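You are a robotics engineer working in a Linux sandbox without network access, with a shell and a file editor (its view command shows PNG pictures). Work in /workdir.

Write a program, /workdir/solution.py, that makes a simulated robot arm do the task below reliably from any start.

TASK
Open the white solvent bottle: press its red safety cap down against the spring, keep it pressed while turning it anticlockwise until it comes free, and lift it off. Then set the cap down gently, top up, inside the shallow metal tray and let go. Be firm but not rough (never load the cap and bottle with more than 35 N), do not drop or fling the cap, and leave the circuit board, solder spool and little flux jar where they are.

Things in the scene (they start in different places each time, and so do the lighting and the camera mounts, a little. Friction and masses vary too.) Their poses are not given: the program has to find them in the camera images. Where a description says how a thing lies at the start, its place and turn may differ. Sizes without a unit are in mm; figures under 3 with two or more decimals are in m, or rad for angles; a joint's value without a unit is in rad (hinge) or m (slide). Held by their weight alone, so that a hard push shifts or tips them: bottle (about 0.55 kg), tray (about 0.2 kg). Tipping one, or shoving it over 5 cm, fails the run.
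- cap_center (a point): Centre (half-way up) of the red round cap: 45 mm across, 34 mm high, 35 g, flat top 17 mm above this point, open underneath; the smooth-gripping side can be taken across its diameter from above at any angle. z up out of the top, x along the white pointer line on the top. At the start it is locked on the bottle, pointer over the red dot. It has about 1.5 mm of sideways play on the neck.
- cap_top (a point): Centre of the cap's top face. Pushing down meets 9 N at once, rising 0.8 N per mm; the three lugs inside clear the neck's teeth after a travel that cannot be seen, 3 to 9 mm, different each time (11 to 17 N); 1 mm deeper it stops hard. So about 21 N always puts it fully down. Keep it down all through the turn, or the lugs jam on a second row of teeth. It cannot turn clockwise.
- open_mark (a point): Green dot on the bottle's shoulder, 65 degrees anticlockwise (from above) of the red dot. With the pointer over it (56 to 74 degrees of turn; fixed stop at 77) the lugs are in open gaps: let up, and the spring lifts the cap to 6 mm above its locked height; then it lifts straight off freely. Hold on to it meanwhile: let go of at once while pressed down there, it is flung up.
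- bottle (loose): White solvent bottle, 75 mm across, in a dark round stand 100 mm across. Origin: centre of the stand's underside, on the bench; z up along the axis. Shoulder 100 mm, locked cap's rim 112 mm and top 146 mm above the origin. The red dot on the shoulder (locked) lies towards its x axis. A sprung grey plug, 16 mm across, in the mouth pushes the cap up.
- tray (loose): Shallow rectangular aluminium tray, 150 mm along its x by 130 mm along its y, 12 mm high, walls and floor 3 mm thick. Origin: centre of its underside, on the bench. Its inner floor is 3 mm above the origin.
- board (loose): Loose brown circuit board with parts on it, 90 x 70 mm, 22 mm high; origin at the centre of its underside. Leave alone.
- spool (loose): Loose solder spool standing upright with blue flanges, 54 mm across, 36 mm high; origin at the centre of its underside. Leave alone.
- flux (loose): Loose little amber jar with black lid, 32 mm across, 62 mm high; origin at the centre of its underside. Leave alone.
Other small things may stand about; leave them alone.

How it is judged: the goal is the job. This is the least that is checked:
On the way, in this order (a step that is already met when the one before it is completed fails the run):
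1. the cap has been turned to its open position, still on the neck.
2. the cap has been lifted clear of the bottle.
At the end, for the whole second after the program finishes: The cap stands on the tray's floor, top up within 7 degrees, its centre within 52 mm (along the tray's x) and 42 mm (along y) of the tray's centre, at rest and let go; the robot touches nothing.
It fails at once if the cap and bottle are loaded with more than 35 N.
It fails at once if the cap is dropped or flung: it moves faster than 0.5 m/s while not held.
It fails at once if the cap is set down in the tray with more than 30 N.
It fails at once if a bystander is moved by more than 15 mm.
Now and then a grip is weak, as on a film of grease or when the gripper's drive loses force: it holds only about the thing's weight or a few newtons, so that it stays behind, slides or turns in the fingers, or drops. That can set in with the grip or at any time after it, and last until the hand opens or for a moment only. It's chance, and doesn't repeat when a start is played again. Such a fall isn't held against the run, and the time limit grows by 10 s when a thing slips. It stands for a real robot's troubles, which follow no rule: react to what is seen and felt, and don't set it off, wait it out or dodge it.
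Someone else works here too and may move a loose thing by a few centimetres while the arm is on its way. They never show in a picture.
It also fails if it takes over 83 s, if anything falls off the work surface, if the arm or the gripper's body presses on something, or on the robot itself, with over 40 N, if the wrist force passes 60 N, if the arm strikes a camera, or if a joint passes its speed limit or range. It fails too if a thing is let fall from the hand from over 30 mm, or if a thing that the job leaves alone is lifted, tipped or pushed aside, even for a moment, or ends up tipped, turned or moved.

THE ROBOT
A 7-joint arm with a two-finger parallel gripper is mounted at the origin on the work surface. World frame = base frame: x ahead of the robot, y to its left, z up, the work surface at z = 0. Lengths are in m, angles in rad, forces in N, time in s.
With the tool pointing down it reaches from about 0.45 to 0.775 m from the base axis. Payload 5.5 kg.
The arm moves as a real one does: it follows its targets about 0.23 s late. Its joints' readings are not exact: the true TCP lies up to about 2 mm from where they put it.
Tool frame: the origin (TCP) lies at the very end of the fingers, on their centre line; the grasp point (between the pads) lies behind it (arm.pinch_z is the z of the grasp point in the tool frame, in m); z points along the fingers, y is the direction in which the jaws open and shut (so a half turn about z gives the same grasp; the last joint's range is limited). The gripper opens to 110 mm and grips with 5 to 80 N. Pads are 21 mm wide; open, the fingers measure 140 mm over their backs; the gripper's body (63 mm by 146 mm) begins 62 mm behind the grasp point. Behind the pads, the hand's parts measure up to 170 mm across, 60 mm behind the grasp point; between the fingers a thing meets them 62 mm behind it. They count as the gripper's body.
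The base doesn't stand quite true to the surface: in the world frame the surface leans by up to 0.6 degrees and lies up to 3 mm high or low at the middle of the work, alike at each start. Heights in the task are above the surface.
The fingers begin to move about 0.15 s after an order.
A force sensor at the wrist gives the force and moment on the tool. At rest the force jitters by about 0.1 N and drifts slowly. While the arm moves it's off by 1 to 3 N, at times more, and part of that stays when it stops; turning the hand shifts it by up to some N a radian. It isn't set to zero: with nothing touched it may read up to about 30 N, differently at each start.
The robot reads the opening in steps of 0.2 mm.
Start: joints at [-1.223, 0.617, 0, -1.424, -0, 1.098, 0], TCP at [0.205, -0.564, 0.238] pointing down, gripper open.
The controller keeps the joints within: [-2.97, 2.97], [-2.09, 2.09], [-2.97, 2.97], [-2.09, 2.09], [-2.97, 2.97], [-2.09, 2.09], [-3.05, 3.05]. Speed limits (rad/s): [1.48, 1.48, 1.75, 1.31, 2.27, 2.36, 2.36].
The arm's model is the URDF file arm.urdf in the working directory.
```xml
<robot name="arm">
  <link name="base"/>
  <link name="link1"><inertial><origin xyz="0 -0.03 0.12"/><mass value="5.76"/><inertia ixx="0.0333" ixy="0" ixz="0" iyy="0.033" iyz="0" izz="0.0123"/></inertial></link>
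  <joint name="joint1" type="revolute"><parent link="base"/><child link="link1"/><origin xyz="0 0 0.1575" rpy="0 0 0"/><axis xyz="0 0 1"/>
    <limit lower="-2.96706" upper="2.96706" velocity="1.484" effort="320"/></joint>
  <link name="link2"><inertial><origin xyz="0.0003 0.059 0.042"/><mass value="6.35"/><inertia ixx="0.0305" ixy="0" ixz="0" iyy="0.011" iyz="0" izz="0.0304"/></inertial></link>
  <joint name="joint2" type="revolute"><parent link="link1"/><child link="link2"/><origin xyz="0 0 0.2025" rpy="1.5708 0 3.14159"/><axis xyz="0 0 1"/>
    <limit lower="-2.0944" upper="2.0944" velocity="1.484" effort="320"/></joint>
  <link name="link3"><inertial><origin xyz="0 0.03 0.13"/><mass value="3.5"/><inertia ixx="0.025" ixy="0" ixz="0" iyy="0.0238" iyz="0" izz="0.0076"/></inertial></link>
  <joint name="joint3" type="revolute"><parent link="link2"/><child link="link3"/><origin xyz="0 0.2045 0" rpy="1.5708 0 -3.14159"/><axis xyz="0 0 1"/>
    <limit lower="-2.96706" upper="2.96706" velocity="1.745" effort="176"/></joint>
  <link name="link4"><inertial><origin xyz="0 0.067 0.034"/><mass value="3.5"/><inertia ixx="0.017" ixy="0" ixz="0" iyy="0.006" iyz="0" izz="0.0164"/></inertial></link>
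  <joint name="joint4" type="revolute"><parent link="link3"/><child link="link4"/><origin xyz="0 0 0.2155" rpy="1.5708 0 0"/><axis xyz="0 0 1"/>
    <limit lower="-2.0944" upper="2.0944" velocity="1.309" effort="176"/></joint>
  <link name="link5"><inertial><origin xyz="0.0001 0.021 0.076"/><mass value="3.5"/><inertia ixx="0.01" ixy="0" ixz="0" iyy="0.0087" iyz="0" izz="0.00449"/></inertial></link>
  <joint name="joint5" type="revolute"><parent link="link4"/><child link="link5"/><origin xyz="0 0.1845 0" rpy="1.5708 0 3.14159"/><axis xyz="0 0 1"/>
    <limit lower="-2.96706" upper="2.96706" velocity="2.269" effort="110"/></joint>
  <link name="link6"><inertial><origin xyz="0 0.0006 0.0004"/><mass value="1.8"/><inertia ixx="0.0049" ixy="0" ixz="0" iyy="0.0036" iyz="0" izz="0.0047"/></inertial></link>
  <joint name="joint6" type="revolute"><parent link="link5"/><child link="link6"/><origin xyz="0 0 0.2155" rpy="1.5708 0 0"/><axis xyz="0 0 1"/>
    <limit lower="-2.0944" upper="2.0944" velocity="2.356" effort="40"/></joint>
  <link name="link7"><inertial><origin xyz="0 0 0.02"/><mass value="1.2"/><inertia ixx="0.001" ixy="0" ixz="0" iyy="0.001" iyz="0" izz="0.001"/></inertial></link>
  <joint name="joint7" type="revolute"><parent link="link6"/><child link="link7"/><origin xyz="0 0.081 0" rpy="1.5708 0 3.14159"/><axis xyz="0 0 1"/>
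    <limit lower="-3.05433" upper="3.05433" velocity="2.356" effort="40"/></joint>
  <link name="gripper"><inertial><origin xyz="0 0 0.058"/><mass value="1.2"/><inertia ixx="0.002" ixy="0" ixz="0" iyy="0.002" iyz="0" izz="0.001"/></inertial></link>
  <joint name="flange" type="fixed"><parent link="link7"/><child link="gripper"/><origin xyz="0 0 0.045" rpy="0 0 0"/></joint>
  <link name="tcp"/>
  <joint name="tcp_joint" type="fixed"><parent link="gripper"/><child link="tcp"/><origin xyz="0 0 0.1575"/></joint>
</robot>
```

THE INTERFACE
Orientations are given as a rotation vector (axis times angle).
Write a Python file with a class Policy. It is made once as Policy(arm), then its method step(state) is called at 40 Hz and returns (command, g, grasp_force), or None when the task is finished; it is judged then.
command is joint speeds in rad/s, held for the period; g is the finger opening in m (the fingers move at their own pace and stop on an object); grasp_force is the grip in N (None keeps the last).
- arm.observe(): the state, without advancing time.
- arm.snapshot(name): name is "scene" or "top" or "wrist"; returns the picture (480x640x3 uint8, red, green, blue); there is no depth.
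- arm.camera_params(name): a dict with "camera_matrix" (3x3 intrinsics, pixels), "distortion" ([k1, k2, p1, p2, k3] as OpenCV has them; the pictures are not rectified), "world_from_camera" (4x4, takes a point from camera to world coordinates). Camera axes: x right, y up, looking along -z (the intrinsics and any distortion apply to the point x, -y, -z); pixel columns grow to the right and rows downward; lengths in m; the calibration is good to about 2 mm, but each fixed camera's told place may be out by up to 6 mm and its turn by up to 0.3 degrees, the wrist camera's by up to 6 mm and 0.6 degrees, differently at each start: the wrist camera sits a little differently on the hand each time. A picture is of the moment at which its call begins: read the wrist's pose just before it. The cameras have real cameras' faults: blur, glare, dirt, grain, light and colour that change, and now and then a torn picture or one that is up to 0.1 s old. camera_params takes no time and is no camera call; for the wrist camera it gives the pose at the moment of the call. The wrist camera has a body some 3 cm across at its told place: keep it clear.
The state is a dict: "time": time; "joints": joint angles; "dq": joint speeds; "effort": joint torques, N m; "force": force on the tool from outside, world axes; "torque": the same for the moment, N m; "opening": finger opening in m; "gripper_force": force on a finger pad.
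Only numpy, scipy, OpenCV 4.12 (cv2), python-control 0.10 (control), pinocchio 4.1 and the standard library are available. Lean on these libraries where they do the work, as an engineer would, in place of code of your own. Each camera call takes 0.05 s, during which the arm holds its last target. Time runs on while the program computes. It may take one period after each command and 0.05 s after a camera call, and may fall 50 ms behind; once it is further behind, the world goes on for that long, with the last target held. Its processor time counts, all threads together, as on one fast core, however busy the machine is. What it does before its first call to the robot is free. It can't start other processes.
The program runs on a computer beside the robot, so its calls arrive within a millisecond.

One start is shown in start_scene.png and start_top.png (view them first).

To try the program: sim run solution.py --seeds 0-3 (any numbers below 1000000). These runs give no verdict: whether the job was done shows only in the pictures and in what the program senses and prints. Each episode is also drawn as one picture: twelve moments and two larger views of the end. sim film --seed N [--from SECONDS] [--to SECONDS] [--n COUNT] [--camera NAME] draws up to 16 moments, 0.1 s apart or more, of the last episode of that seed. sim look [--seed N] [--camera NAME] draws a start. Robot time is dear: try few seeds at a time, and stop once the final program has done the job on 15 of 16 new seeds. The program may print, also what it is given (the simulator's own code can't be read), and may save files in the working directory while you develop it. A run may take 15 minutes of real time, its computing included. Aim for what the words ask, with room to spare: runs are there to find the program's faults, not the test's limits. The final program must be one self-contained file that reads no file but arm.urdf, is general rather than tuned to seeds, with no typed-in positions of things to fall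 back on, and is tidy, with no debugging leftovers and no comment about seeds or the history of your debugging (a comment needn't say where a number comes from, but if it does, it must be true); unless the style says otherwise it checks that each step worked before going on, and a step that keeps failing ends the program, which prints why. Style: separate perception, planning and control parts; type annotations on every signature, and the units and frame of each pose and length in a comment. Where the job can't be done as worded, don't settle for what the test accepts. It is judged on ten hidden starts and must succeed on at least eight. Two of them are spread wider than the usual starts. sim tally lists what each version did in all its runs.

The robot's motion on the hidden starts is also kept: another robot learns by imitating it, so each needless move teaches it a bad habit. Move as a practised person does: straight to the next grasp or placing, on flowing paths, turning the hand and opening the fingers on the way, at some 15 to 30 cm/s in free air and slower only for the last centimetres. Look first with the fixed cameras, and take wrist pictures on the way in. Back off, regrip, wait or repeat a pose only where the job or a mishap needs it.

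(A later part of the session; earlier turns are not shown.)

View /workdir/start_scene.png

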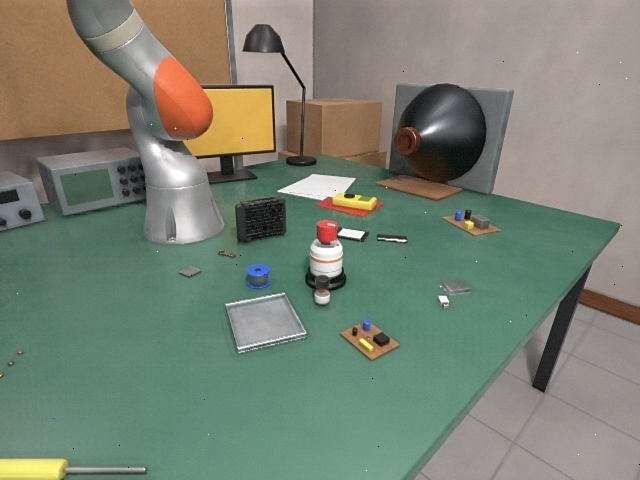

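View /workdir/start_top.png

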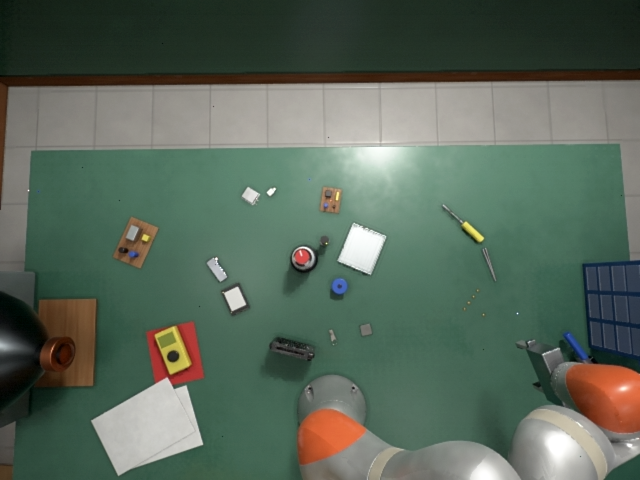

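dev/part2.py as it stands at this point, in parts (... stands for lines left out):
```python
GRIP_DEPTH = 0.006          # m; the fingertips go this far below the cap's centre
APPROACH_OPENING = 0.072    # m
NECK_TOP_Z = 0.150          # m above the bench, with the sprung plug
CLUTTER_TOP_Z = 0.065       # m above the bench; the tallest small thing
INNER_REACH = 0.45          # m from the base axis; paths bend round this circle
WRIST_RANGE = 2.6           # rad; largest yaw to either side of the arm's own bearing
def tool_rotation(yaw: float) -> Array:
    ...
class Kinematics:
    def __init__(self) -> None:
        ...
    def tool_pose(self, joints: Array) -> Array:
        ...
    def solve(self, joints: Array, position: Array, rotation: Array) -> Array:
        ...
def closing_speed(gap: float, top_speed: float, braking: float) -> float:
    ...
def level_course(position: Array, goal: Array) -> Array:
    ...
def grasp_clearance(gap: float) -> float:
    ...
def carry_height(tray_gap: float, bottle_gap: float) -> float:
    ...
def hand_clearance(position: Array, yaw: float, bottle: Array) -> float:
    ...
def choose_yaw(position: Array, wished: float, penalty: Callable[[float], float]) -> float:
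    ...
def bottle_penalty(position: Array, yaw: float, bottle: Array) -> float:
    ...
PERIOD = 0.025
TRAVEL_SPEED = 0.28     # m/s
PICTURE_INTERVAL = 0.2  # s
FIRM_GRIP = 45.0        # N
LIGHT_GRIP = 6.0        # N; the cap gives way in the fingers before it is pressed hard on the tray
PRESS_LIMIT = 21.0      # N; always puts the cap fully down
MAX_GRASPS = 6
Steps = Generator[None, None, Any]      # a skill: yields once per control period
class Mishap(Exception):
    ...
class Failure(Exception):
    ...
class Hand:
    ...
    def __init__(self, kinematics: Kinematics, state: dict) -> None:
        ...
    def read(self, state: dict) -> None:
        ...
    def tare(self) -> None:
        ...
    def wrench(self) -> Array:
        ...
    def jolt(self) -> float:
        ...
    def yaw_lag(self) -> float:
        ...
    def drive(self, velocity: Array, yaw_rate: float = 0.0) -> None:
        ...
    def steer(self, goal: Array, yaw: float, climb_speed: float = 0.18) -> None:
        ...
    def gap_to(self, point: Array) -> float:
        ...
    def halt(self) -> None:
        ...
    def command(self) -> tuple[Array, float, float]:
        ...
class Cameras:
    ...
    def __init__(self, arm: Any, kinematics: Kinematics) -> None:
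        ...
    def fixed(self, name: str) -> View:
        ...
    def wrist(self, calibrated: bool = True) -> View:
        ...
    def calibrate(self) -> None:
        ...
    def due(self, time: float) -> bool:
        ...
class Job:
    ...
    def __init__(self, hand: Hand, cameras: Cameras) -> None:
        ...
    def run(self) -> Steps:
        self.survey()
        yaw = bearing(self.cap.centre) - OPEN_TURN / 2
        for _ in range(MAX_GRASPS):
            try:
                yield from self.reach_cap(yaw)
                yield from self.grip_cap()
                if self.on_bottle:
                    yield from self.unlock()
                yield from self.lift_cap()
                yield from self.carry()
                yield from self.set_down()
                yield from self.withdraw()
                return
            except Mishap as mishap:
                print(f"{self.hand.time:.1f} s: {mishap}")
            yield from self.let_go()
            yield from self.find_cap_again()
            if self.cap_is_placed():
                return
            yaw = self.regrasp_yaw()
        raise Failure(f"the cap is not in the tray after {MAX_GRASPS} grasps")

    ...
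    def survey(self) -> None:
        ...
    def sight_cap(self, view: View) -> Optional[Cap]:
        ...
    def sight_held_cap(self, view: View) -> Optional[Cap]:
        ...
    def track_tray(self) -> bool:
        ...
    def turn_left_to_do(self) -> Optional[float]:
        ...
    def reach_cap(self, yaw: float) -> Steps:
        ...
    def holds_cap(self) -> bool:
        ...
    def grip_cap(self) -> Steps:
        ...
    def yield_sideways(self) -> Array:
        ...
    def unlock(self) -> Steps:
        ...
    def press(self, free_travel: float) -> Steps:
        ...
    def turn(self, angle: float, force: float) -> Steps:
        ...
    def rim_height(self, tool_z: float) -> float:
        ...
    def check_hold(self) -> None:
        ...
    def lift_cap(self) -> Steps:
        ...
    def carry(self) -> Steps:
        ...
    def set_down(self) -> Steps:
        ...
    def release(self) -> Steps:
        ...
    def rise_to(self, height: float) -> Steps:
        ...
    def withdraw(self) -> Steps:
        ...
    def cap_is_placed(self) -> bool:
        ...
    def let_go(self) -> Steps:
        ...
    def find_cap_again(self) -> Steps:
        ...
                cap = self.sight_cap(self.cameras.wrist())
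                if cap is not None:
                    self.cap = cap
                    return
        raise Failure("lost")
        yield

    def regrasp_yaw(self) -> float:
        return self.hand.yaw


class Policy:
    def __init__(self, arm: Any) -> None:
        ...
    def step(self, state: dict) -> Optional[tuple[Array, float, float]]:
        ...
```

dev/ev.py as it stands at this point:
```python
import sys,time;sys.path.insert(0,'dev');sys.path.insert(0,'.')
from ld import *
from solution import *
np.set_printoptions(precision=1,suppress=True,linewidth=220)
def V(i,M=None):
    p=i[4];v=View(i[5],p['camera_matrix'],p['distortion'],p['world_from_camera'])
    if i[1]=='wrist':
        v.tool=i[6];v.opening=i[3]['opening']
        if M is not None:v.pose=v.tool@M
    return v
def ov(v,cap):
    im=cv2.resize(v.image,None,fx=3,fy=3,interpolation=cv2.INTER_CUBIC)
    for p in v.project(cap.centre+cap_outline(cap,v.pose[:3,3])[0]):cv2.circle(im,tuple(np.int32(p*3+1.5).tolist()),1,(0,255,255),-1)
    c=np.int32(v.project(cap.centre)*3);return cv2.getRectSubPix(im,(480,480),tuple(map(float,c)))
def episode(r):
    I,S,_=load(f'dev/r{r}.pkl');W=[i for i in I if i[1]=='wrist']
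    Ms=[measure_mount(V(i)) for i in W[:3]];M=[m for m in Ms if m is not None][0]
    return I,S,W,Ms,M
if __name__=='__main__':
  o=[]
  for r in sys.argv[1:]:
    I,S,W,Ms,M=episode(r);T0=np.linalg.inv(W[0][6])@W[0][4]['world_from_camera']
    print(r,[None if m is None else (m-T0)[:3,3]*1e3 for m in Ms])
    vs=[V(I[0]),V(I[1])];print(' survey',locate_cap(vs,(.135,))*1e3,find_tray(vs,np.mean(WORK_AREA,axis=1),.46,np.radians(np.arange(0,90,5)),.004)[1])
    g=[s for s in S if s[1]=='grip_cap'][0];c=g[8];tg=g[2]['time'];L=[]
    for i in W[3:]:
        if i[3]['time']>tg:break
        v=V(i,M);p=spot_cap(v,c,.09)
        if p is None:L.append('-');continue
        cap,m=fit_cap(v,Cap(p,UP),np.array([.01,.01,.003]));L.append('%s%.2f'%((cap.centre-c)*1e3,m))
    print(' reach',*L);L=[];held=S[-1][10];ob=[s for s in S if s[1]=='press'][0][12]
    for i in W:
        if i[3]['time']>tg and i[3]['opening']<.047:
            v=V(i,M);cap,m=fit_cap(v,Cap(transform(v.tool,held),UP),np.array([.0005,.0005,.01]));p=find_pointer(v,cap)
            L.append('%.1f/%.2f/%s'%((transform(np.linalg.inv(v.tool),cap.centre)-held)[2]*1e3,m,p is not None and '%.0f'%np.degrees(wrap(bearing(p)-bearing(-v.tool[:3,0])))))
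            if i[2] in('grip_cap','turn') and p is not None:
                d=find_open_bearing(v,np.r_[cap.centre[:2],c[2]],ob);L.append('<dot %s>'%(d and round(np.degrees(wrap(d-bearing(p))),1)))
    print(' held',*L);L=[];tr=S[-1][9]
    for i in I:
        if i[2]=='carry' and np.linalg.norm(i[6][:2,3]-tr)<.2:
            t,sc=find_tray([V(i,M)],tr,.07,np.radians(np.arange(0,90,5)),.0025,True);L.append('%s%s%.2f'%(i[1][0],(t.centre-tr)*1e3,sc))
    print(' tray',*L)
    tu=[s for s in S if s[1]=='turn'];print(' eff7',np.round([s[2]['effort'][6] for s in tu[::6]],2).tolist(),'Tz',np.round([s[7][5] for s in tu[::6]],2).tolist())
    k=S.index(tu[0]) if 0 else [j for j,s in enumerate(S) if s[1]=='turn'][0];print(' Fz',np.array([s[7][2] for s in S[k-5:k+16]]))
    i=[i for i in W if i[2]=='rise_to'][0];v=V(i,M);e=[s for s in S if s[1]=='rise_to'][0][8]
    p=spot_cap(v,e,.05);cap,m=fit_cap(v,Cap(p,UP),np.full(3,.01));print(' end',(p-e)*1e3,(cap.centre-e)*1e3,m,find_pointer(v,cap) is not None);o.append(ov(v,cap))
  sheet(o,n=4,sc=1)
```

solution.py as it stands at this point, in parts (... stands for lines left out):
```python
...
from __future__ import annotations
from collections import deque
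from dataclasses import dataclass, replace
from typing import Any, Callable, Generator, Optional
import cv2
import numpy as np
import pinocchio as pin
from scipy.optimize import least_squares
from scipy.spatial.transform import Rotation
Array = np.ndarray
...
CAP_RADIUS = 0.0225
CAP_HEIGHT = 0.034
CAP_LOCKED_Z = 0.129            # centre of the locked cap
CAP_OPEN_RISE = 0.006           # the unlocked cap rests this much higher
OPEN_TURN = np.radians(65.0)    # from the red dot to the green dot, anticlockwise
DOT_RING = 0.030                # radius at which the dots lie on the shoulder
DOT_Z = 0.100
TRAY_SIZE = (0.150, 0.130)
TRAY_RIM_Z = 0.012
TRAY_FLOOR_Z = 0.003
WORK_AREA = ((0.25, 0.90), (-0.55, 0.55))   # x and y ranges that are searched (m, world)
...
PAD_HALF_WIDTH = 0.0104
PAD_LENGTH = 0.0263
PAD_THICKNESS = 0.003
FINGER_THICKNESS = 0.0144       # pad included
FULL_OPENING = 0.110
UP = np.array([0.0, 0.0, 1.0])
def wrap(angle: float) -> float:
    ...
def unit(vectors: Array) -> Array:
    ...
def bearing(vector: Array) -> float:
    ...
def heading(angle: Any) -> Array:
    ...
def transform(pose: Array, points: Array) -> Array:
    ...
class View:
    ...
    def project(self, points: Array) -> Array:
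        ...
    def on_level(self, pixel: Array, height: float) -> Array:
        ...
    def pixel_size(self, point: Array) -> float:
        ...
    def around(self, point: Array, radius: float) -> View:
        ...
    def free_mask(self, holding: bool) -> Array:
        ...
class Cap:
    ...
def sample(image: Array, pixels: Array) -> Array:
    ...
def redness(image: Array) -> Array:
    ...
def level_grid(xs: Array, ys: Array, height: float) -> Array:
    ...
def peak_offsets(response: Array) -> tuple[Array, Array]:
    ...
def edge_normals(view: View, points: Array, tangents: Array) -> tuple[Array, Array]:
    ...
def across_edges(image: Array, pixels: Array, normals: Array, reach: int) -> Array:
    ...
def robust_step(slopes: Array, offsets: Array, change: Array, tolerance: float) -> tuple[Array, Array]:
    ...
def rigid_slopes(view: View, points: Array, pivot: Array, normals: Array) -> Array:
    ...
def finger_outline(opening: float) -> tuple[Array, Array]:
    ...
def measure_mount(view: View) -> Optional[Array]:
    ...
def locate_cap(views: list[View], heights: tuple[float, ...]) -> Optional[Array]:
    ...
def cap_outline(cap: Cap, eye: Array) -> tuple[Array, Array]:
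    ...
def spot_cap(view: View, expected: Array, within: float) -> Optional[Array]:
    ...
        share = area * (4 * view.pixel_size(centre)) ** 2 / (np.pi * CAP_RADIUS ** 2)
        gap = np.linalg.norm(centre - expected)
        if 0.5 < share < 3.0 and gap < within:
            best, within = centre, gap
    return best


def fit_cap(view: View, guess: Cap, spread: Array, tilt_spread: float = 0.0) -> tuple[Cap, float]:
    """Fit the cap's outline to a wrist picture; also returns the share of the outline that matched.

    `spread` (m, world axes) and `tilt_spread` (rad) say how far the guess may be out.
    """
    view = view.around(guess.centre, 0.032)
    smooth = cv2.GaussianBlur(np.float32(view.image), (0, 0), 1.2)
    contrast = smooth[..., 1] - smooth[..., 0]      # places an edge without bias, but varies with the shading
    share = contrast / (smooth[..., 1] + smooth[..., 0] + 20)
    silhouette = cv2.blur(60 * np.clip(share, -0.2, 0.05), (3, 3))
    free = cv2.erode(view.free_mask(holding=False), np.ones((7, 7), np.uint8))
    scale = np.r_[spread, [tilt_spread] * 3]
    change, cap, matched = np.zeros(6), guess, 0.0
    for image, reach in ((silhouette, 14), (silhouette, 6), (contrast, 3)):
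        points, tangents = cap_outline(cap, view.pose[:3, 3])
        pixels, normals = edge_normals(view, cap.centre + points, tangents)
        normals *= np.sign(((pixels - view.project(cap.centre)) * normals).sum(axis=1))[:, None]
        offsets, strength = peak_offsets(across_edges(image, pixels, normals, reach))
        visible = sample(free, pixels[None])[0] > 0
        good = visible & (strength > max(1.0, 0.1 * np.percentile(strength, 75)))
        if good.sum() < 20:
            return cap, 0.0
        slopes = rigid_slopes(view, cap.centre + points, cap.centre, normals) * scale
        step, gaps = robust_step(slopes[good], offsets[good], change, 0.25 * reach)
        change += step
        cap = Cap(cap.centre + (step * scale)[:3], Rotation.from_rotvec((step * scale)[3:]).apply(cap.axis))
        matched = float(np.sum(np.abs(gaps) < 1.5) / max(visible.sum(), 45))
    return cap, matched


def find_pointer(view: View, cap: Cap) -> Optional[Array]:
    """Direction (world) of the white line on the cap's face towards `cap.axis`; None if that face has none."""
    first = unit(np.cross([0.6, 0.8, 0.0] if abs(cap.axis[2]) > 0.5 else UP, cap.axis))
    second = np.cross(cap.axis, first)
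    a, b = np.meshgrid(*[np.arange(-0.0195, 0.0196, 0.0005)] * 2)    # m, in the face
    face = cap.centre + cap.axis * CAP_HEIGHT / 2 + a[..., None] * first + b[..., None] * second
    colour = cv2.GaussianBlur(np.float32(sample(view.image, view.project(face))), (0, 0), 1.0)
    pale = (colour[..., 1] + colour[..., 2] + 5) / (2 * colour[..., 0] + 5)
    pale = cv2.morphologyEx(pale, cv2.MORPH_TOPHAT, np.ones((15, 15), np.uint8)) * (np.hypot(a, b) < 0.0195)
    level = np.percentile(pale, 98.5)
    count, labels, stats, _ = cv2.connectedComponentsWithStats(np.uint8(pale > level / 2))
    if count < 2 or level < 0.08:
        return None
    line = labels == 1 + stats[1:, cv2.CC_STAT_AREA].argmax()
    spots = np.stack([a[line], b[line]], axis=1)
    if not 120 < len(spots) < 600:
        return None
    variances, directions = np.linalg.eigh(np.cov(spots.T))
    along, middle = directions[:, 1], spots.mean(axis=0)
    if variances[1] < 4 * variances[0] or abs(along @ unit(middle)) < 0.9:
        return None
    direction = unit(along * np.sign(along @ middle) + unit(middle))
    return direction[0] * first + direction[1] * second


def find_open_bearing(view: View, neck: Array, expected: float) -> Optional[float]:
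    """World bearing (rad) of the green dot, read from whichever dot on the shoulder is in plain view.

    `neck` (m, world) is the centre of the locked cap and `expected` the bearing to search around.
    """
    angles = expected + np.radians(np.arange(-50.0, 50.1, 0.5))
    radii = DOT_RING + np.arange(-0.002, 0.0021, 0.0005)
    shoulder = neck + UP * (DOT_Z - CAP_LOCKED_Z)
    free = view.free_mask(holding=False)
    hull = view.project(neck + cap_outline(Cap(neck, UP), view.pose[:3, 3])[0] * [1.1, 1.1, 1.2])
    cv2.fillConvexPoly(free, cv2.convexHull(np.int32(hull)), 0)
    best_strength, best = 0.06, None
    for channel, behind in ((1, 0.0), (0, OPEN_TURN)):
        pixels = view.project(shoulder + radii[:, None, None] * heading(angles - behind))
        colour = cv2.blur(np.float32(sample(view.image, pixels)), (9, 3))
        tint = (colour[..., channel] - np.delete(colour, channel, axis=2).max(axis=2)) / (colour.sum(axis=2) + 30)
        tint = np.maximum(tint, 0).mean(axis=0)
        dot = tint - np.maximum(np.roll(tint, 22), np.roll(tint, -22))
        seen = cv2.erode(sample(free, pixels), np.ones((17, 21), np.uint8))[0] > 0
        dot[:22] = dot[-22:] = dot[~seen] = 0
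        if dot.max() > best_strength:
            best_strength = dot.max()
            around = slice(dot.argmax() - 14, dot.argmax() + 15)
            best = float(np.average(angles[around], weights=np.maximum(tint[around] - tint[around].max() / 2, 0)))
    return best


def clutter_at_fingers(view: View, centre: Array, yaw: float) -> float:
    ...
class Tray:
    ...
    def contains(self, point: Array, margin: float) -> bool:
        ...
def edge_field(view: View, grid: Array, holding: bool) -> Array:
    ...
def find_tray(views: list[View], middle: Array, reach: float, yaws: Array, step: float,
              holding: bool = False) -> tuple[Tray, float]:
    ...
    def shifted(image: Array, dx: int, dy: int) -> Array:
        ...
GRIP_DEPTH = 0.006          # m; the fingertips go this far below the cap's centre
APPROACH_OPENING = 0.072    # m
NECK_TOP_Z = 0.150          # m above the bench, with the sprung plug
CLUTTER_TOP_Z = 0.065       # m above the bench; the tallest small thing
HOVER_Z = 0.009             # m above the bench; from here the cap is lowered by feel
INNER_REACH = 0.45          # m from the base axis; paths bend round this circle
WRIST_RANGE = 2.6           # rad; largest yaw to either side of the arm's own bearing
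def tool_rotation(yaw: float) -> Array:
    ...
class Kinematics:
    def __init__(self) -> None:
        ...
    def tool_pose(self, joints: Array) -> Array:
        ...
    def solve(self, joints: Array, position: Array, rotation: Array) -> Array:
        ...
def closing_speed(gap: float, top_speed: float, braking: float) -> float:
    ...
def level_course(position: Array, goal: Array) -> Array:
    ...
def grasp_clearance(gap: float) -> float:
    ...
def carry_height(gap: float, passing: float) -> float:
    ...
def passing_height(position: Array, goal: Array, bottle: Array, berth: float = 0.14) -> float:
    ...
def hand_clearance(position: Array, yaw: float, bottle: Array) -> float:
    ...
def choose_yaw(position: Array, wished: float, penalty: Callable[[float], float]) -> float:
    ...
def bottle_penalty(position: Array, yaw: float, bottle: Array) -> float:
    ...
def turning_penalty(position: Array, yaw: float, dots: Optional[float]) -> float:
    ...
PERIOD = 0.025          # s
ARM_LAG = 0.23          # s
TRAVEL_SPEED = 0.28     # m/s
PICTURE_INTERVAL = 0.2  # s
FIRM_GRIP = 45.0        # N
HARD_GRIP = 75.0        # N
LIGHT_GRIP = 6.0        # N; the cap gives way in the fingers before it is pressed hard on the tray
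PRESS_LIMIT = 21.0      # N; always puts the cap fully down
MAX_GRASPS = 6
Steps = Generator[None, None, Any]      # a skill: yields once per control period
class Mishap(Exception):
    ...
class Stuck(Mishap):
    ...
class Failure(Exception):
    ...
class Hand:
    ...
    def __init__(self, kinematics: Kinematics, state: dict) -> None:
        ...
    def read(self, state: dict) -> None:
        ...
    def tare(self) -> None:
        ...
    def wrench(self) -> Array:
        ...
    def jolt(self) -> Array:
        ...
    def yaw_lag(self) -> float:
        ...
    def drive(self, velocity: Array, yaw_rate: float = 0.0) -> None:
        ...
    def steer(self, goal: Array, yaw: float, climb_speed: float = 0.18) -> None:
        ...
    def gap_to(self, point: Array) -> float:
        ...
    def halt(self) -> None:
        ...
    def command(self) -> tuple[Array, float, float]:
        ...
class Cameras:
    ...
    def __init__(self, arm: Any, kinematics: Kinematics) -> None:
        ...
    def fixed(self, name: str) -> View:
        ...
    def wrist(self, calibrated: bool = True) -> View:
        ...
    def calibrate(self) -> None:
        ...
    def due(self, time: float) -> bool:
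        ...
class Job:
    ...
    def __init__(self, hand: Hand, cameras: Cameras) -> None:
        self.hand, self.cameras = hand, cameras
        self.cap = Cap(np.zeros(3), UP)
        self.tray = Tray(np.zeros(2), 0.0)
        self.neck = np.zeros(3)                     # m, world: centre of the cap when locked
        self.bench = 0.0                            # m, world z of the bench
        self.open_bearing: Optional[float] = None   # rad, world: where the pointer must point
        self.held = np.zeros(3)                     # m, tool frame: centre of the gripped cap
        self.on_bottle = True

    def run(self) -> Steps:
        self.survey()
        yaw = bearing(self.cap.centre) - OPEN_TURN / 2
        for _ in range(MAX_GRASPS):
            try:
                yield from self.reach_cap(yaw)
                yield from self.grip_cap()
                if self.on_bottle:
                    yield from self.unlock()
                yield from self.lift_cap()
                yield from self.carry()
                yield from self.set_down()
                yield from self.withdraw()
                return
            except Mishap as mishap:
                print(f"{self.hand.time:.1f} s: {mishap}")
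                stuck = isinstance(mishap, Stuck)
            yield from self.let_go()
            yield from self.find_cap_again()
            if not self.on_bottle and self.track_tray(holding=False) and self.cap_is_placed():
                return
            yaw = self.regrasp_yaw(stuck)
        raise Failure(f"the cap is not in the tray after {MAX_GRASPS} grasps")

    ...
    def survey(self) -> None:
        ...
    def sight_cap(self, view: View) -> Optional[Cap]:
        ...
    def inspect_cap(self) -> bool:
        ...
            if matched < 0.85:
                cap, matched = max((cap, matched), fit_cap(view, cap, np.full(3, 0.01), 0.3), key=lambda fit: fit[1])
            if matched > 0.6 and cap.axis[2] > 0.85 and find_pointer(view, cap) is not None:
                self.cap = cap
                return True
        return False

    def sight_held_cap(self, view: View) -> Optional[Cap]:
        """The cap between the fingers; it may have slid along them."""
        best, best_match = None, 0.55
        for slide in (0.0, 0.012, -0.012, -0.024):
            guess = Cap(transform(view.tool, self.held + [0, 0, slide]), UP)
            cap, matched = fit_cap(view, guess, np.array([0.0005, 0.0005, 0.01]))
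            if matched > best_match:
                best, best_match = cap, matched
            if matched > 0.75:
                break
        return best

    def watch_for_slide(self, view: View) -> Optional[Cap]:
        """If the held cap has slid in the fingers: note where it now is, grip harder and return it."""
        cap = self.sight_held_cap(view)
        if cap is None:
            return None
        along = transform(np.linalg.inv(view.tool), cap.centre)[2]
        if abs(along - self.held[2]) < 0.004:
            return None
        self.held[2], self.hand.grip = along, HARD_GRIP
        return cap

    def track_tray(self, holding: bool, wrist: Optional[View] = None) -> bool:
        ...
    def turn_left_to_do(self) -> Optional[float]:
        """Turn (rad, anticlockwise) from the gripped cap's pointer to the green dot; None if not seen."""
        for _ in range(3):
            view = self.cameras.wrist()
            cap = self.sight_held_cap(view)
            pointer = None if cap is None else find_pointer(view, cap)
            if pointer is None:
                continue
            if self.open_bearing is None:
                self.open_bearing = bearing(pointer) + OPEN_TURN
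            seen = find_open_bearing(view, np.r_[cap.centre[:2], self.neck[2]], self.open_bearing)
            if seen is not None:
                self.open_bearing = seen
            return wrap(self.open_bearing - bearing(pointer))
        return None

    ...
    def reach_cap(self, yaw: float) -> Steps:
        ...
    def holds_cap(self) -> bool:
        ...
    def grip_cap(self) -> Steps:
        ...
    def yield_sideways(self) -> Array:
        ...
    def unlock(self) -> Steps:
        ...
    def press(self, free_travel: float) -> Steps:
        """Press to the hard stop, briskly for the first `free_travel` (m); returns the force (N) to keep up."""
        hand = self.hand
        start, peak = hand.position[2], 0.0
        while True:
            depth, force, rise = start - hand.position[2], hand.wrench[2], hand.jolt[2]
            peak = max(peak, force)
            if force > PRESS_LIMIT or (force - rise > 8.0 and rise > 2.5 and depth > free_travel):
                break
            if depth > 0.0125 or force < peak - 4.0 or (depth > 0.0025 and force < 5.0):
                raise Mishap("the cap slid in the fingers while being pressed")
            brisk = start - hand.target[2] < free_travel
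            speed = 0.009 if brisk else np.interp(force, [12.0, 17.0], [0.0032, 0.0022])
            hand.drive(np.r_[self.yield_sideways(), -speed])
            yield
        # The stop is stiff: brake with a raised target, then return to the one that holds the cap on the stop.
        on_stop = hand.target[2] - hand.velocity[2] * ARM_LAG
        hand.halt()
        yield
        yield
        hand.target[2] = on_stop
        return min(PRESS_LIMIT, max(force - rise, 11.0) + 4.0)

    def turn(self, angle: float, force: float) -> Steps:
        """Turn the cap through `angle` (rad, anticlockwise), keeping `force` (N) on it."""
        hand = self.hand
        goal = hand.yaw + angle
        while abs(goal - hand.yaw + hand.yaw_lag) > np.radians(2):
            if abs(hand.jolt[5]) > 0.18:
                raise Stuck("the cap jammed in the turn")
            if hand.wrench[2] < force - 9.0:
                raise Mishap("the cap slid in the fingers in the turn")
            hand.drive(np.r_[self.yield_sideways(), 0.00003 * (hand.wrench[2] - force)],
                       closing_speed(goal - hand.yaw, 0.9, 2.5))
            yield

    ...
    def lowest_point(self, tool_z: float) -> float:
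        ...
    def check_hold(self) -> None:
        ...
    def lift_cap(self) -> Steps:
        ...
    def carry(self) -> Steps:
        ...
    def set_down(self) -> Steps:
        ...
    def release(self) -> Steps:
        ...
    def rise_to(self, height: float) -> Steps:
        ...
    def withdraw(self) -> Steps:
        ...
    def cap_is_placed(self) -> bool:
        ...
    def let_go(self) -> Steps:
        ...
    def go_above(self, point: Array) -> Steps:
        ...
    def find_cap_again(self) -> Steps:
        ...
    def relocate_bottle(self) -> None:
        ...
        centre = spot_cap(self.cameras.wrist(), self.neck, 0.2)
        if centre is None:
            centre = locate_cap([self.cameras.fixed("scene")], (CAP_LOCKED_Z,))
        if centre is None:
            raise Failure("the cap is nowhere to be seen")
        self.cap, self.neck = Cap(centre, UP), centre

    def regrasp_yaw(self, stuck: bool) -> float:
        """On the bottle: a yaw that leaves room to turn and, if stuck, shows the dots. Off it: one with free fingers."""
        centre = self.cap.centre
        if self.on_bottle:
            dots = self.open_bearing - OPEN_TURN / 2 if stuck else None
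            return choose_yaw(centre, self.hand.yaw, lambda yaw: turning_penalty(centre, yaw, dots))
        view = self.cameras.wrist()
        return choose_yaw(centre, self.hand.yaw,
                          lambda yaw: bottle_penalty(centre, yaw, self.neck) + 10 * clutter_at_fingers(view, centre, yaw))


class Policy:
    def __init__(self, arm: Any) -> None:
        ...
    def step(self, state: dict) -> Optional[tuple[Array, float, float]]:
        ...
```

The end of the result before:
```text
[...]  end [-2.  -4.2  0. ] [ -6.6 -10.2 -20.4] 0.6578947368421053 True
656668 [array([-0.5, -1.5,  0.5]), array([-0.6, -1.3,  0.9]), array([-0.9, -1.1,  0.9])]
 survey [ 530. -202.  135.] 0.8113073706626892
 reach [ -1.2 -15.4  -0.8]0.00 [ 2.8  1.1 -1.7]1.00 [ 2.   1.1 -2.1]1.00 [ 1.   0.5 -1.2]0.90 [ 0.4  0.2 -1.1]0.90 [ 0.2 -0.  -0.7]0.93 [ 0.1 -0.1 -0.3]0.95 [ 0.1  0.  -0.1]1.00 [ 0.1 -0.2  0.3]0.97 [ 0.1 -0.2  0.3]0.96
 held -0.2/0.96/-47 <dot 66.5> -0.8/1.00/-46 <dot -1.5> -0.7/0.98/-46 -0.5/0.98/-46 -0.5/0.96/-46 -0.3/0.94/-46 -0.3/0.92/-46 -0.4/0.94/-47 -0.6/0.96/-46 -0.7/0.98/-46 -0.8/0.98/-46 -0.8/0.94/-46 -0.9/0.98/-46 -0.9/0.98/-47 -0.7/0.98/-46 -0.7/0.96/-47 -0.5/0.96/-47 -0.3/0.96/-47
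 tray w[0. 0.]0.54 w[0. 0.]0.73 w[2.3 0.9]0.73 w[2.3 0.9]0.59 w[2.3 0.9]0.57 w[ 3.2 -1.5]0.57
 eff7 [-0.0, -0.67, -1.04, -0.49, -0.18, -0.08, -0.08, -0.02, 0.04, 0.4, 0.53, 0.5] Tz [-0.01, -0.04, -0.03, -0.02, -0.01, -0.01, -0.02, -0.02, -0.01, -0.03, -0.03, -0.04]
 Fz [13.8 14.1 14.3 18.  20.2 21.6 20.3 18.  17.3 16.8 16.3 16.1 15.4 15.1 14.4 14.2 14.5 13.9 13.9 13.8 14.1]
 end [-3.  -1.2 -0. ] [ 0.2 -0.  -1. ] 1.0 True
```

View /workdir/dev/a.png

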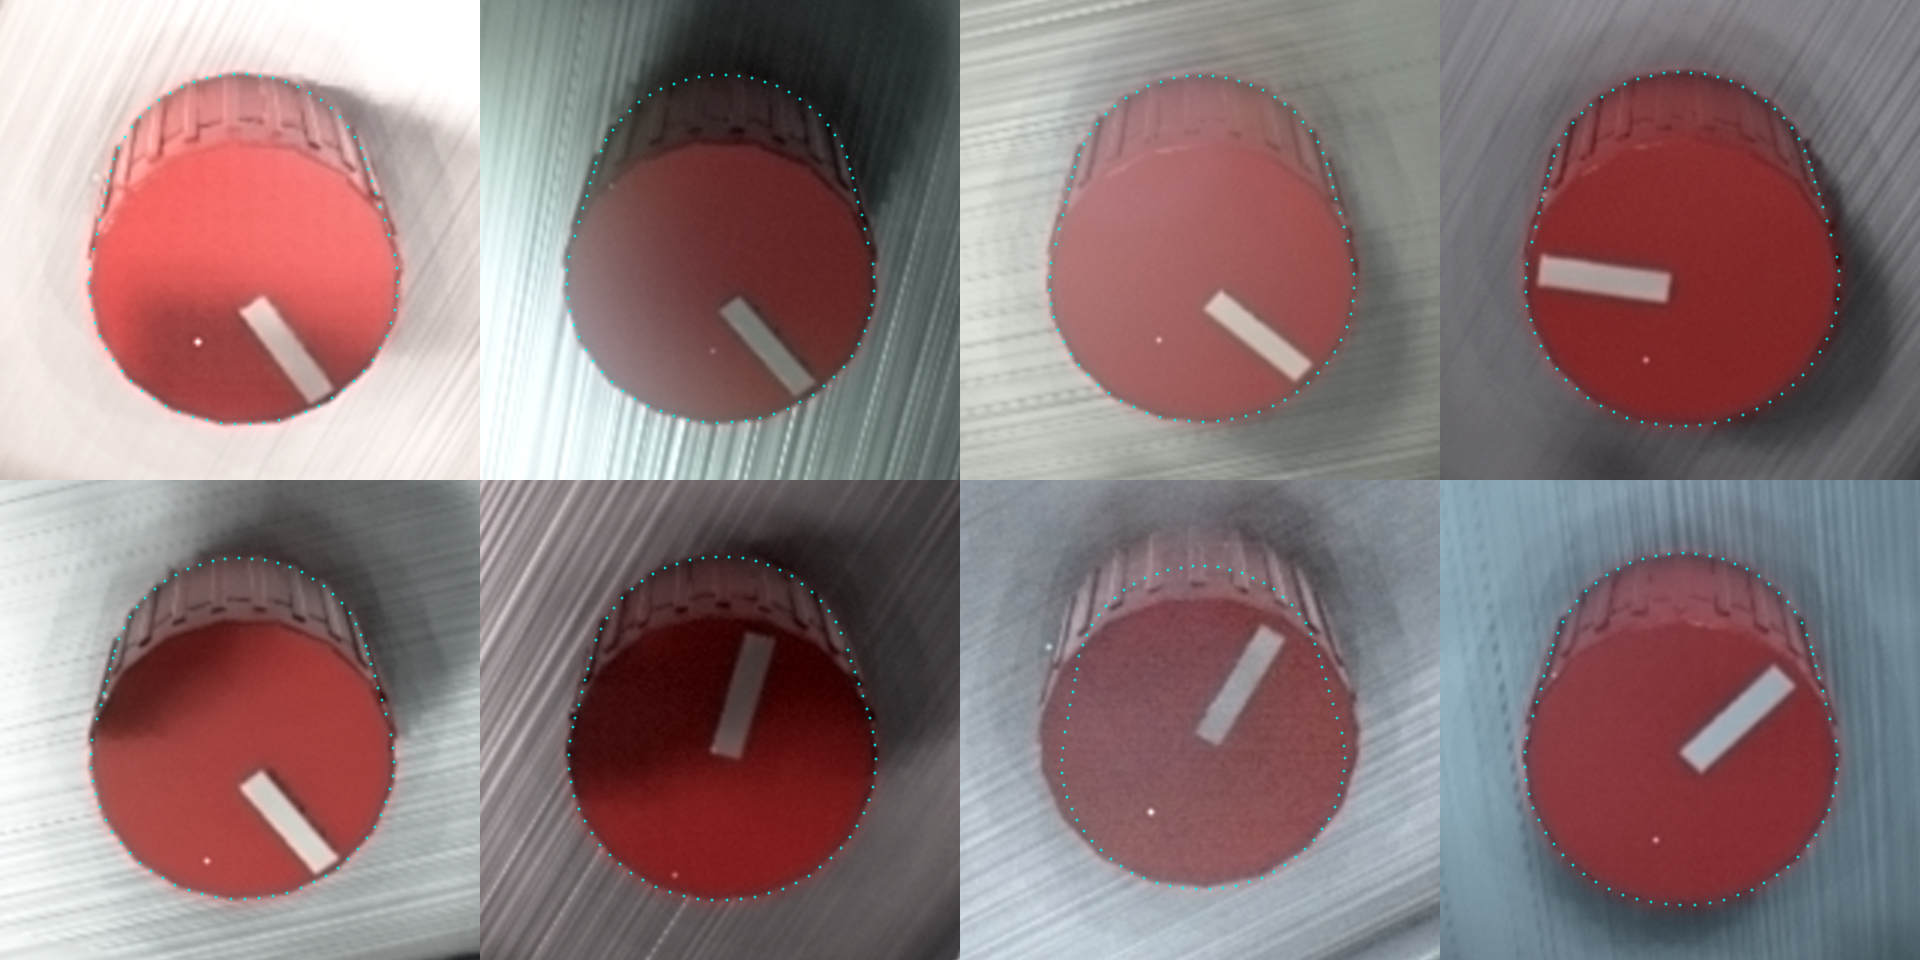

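```bash
cd /workdir; cat > dev/ed.py <<'E'
s=open('solution.py').read()
def rep(a,b):
    global s
    assert s.count(a)>=1,a
    s=s.replace(a,b)
def between(a,b,new):
    global s
    i=s.index(a);j=s.index(b,i);s=s[:i]+new+s[j:]
def save(): open('solution.py','w').write(s)
E
python3 - <<'E'
exec(open('dev/ed.py').read())
between('def fit_cap(','def find_pointer','''def fit_cap(view: View, guess: Cap, spread: Array, tilt_spread: float = 0.0) -> tuple[Cap, float]:
    """Fit the cap's outline to a wrist picture; also returns the share of the outline that matched.

    `spread` (m, world axes) and `tilt_spread` (rad) say how far the guess may be out.
    """
    view = view.around(guess.centre, 0.028 + spread.max())
    image = cv2.GaussianBlur(np.float32(view.image[..., 1]) - view.image[..., 0], (0, 0), 1.2)    # low on the cap
    free = cv2.erode(view.free_mask(holding=False), np.ones((7, 7), np.uint8))

    def outline(cap: Cap) -> tuple[Array, Array, Array]:
        """The outline's points (m, world), their pixels and their outward normals."""
        points, tangents = cap_outline(cap, view.pose[:3, 3])
        pixels, normals = edge_normals(view, cap.centre + points, tangents)
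        outward = np.sign(((pixels - view.project(cap.centre)) * normals).sum(axis=1))
        return cap.centre + points, pixels, normals * outward[:, None]

    pitch = 2.5 * view.pixel_size(guess.centre) * np.array([1, 1, 2])
    ranges = [p * np.arange(-int(s / p), int(s / p) + 1) for s, p in zip(spread, pitch)]
    shifts = np.stack(np.meshgrid(*ranges), axis=-1).reshape(-1, 3)
    points, _, normals = (part[::2] for part in outline(guess))
    pixels = view.project(points + shifts[:, None])
    rise = (sample(image, pixels + 2.5 * normals) - sample(image, pixels - 2.5 * normals)) * sample(free, pixels)
    shift = shifts[np.sqrt(np.maximum(rise, 0)).sum(axis=1).argmax()]

    cap = Cap(guess.centre + shift, guess.axis)
    scale = np.r_[spread, [tilt_spread] * 3]
    change = np.r_[shift / spread, 0, 0, 0]
    for reach in (8, 6, 4, 4) if tilt_spread else (4, 4):
        points, pixels, normals = outline(cap)
        offsets, strength = peak_offsets(across_edges(image, pixels, normals, reach))
        visible = sample(free, pixels[None])[0] > 0
        good = visible & (strength > max(1.0, 0.06 * np.percentile(strength, 75)))
        if good.sum() < 20:
            return cap, 0.0
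        slopes = rigid_slopes(view, points, cap.centre, normals) * scale
        step, gaps = robust_step(slopes[good], offsets[good], change, 0.2 * reach)
        change += step
        cap = Cap(cap.centre + (step * scale)[:3], Rotation.from_rotvec((step * scale)[3:]).apply(cap.axis))
    return cap, float(np.sum(np.abs(gaps) < 1.7) / max(visible.sum(), 45))


''')
between('    def sight_held_cap','    def watch_for_slide','''    def sight_held_cap(self, view: View) -> Optional[Cap]:
        """The cap between the fingers; it may have slid along them."""
        cap, matched = fit_cap(view, Cap(transform(view.tool, self.held), UP), np.array([0.0005, 0.0005, 0.025]))
        return cap if matched > 0.55 else None

''')
rep('if abs(hand.jolt[5]) > 0.18:','if abs(hand.wrenches[-1][5] - hand.wrenches[-5][5]) > 0.2:')
rep('[0.0032, 0.0022]','[0.0029, 0.0020]')
rep('''            seen = find_open_bearing(view, np.r_[cap.centre[:2], self.neck[2]], self.open_bearing)
            if seen is not None:
                self.open_bearing = seen
''','''            if self.bottle_turned:
                seen = find_open_bearing(view, np.r_[cap.centre[:2], self.neck[2]], self.open_bearing)
                self.open_bearing = self.open_bearing if seen is None else seen
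''')
rep('        self.on_bottle = True\n','        self.on_bottle = True\n        self.bottle_turned = False                  # if it may have, the dots are read again\n')
rep('stuck = isinstance(mishap, Stuck)','self.bottle_turned |= isinstance(mishap, Stuck)')
rep('self.regrasp_yaw(stuck)','self.regrasp_yaw()');rep('regrasp_yaw(self, stuck: bool)','regrasp_yaw(self)');rep('if stuck else None','if self.bottle_turned else None')
rep('np.arange(-50.0, 50.1, 0.5)','np.arange(-30.0, 85.1, 0.5)')
save()
E
sed -i 's/np.array(\[.0005,.0005,.01\])/np.array([.0005,.0005,.025])/' dev/ev.py; time python3 dev/ev.py 367895 131353 781065 203262 232754 27616 250207 656668 | grep -E "reach|held|end"
```

```text
 reach - [ 2.3  2.1 -2. ]0.93 [ 1.7  1.8 -2.4]0.91 [ 0.7  0.8 -1.9]0.94 [ 0.2  0.2 -1.5]0.83 [ 0.2 -0.1 -0.5]0.84 [ 0.2 -0.1 -0. ]0.93 [ 0.2 -0.   0.1]0.93 [ 0.  -0.   0.2]0.86 [ 0.1 -0.1  0.3]0.89
 held -0.2/0.94/-147 <dot 64.7> 0.1/0.89/-147 <dot None> 0.1/0.98/-147 -0.1/1.00/-147 -0.1/0.98/-147 0.0/0.98/-147 0.1/0.96/-147 0.2/0.96/-147
 end [-2.1 -1.5 -0. ] [-0.4 -0.3 -2.2] 0.9605263157894737 True
 reach - [ 3.   1.5 -2.9]0.98 [ 1.8  0.7 -1.8]0.96 [ 0.8 -0.2 -0.4]0.90 [ 0.2 -0.1 -1. ]0.86 [-0.  -0.  -0.8]0.87 [-0.  -0.  -0.3]0.88 [-0.  0. -0.]0.88 [-0.   0.1  0.2]0.83
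 held -0.2/0.87/-143 <dot 66.2> -0.5/0.88/-143 <dot None> -0.6/0.96/-143 -0.6/0.94/-143 -0.6/0.98/-143 -0.7/1.00/-143 -0.6/0.98/-144 -0.5/0.94/-143
 end [-0.7 -4.5  0. ] [-0.  -0.1 -2.3] 0.8947368421052632 True
 reach - [ 2.4  0.8 -0.4]0.92 [ 1.4  1.8 -2.1]0.93 [ 0.8  0.8 -1.5]0.90 [ 0.4  0.2 -1. ]0.88 [ 0.3  0.  -0.6]0.95 [ 0.2 -0.1 -0.4]0.96 [-0.  -0.1 -0.3]0.97 [ 0.1 -0.1  0.1]0.97 [ 0.1 -0.2  0.2]0.93
 held -0.0/0.90/-132 <dot 66.9> 0.1/0.98/-133 <dot None> 0.1/0.96/-132 0.0/0.96/-133 0.1/0.96/-133 0.2/0.94/-133 0.2/0.98/-133 0.3/0.94/-133 0.2/0.94/-133 0.2/0.96/-133 0.0/1.00/-133 0.1/0.98/-133 0.1/0.96/-132 0.1/0.98/-132 0.2/0.94/-133 0.1/0.98/-132 0.1/0.98/-133
 end [-0.8 -2.3 -0. ] [-0.3 -0.5 -2.2] 1.0 True
 reach [ 3.   1.4 -0.3]0.49 [  5.4  10.4 -10.1]0.64 [ 1.8  1.  -0.3]0.87 [ 0.9  1.  -1.4]0.91 [ 0.5  0.2 -1. ]0.92 [ 0.4 -0.1 -0.5]0.93 [ 0.3 -0.1 -0.2]0.96 [ 0.1 -0.  -0.1]0.97 [-0.  0. -0.]0.99 [ 0.  -0.   0.2]0.93
 held -0.0/0.96/83 <dot 62.7> 0.1/0.94/83 <dot 0.8> 0.1/0.94/83 0.1/0.92/84 0.1/0.92/83 0.2/0.92/83 0.2/0.98/83 0.2/0.98/83 0.1/0.96/83 -0.0/0.98/83 0.0/0.98/83 -0.0/1.00/83 -0.0/0.98/83 0.0/1.00/83 0.0/0.94/83 0.2/0.94/83
 end [-2.5 -0.7 -0. ] [-0.4 -0.  -2. ] 0.9868421052631579 True
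 reach - [ 1.6  3.8 -3.9]0.96 [ 1.3  1.8 -1.8]0.91 [ 0.5  1.2 -2. ]0.80 [ 0.3  0.2 -1. ]0.83 [ 0.2  0.  -0.6]0.86 [ 0.1 -0.  -0.4]0.88 [-0.  -0.  -0.2]0.89 [0.1 0.  0.1]0.97 [ 0.1 -0.   0.2]0.93
 held 0.1/0.83/-143 <dot 66.3> -0.3/0.85/-143 <dot None> -0.2/0.83/-142 -0.2/0.87/-143 -0.3/0.85/-143 -0.1/0.85/-143 -0.3/0.85/-143 -0.1/0.89/-143 -0.2/0.91/-143 -0.4/0.87/-143 -0.1/0.83/-143 0.0/0.85/-143 0.0/0.83/-142 -0.1/0.87/-143 0.0/0.89/-143 -0.1/0.85/-143 -0.2/0.83/-143
 end [-2.  -4.6 -0. ] [ 0.1 -0.2 -1.3] 0.8947368421052632 True
 reach [-15.2 -27.4   1.2]0.43 [ 3.   0.8 -1.8]0.86 [ 1.2 -0.2 -0. ]0.84 [ 0.9 -0.  -0.9]0.77 [ 0.3  0.  -1. ]0.78 [ 0.2 -0.3 -0.2]0.84 [ 0.2 -0.2  0.1]0.84 [ 0.1 -0.2  0.3]0.82 [ 0.1 -0.1  0.4]0.84
 held -0.3/0.78/-16 <dot 65.6> -0.6/0.84/-15 <dot -1.2> -0.6/0.88/-15 -0.4/0.82/-15 -0.3/0.82/-15 -0.2/0.82/-15 0.1/0.78/-15 -0.1/0.78/-16 -0.1/0.78/-15 -0.1/0.80/-16 -0.3/0.88/-15 -0.3/0.88/-15 -0.3/0.88/-16 -0.3/0.84/-15 -0.3/0.72/-16 -0.2/0.84/-16 0.0/0.78/-16 -0.4/0.78/-15
 end [-4.9 -1.1  0. ] [-0.4 -0.2 -1.9] 0.9473684210526315 True
 reach - [ 1.7  2.7 -2.7]1.00 [ 1.3  1.2 -1.3]0.91 [ 0.8  0.7 -1.2]0.89 [ 0.3  0.2 -1.5]0.84 [ 0.2  0.  -1.1]0.88 [ 0.1 -0.  -0.6]0.92 [ 0.   0.  -0.3]0.88 [0.  0.  0.1]0.87 [0.  0.  0.2]0.87
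 held -0.2/0.94/-31 <dot 67.8> -0.4/0.91/-30 <dot -2.2> -0.4/0.92/-30 -0.3/0.91/-30 -0.5/0.91/-30 -0.3/0.91/-30 -0.3/0.85/-30 -0.3/0.91/-30 -0.5/0.92/-31 -0.5/0.89/-31 -0.3/0.91/-31 -0.0/0.91/-31 -0.1/0.92/-30 -0.1/0.92/-30 0.1/0.89/-30
 end [-2.  -4.2  0. ] [ 0.  -0.3 -1.7] 0.9078947368421053 True
 reach [ 2.8 -0.4 -0. ]0.71 [ 2.8  0.9 -1.5]1.00 [ 2.   1.1 -2.2]1.00 [ 1.   0.4 -1. ]0.90 [ 0.4  0.2 -1.1]0.91 [ 0.1 -0.  -0.8]0.93 [ 0.1 -0.1 -0.3]0.95 [ 0.1  0.  -0.1]0.99 [ 0.1 -0.1  0.3]0.99 [ 0.1 -0.2  0.3]0.99
 held -0.2/0.96/-47 <dot 66.5> -0.5/0.98/-46 <dot -1.1> -0.5/0.96/-46 -0.5/0.98/-46 -0.4/0.96/-47 -0.3/0.96/-47 -0.3/0.92/-47 -0.4/0.96/-47 -0.6/0.98/-46 -0.7/0.96/-46 -0.8/0.96/-46 -0.8/0.92/-46 -0.9/0.96/-46 -0.9/0.96/-46 -0.8/0.98/-47 -0.7/0.98/-47 -0.5/0.96/-47 -0.3/0.96/-47
 end [-3.  -1.2 -0. ] [ 0.2 -0.  -1.1] 1.0 True

real	0m11.091s
user	0m10.432s
sys	0m1.148s
```

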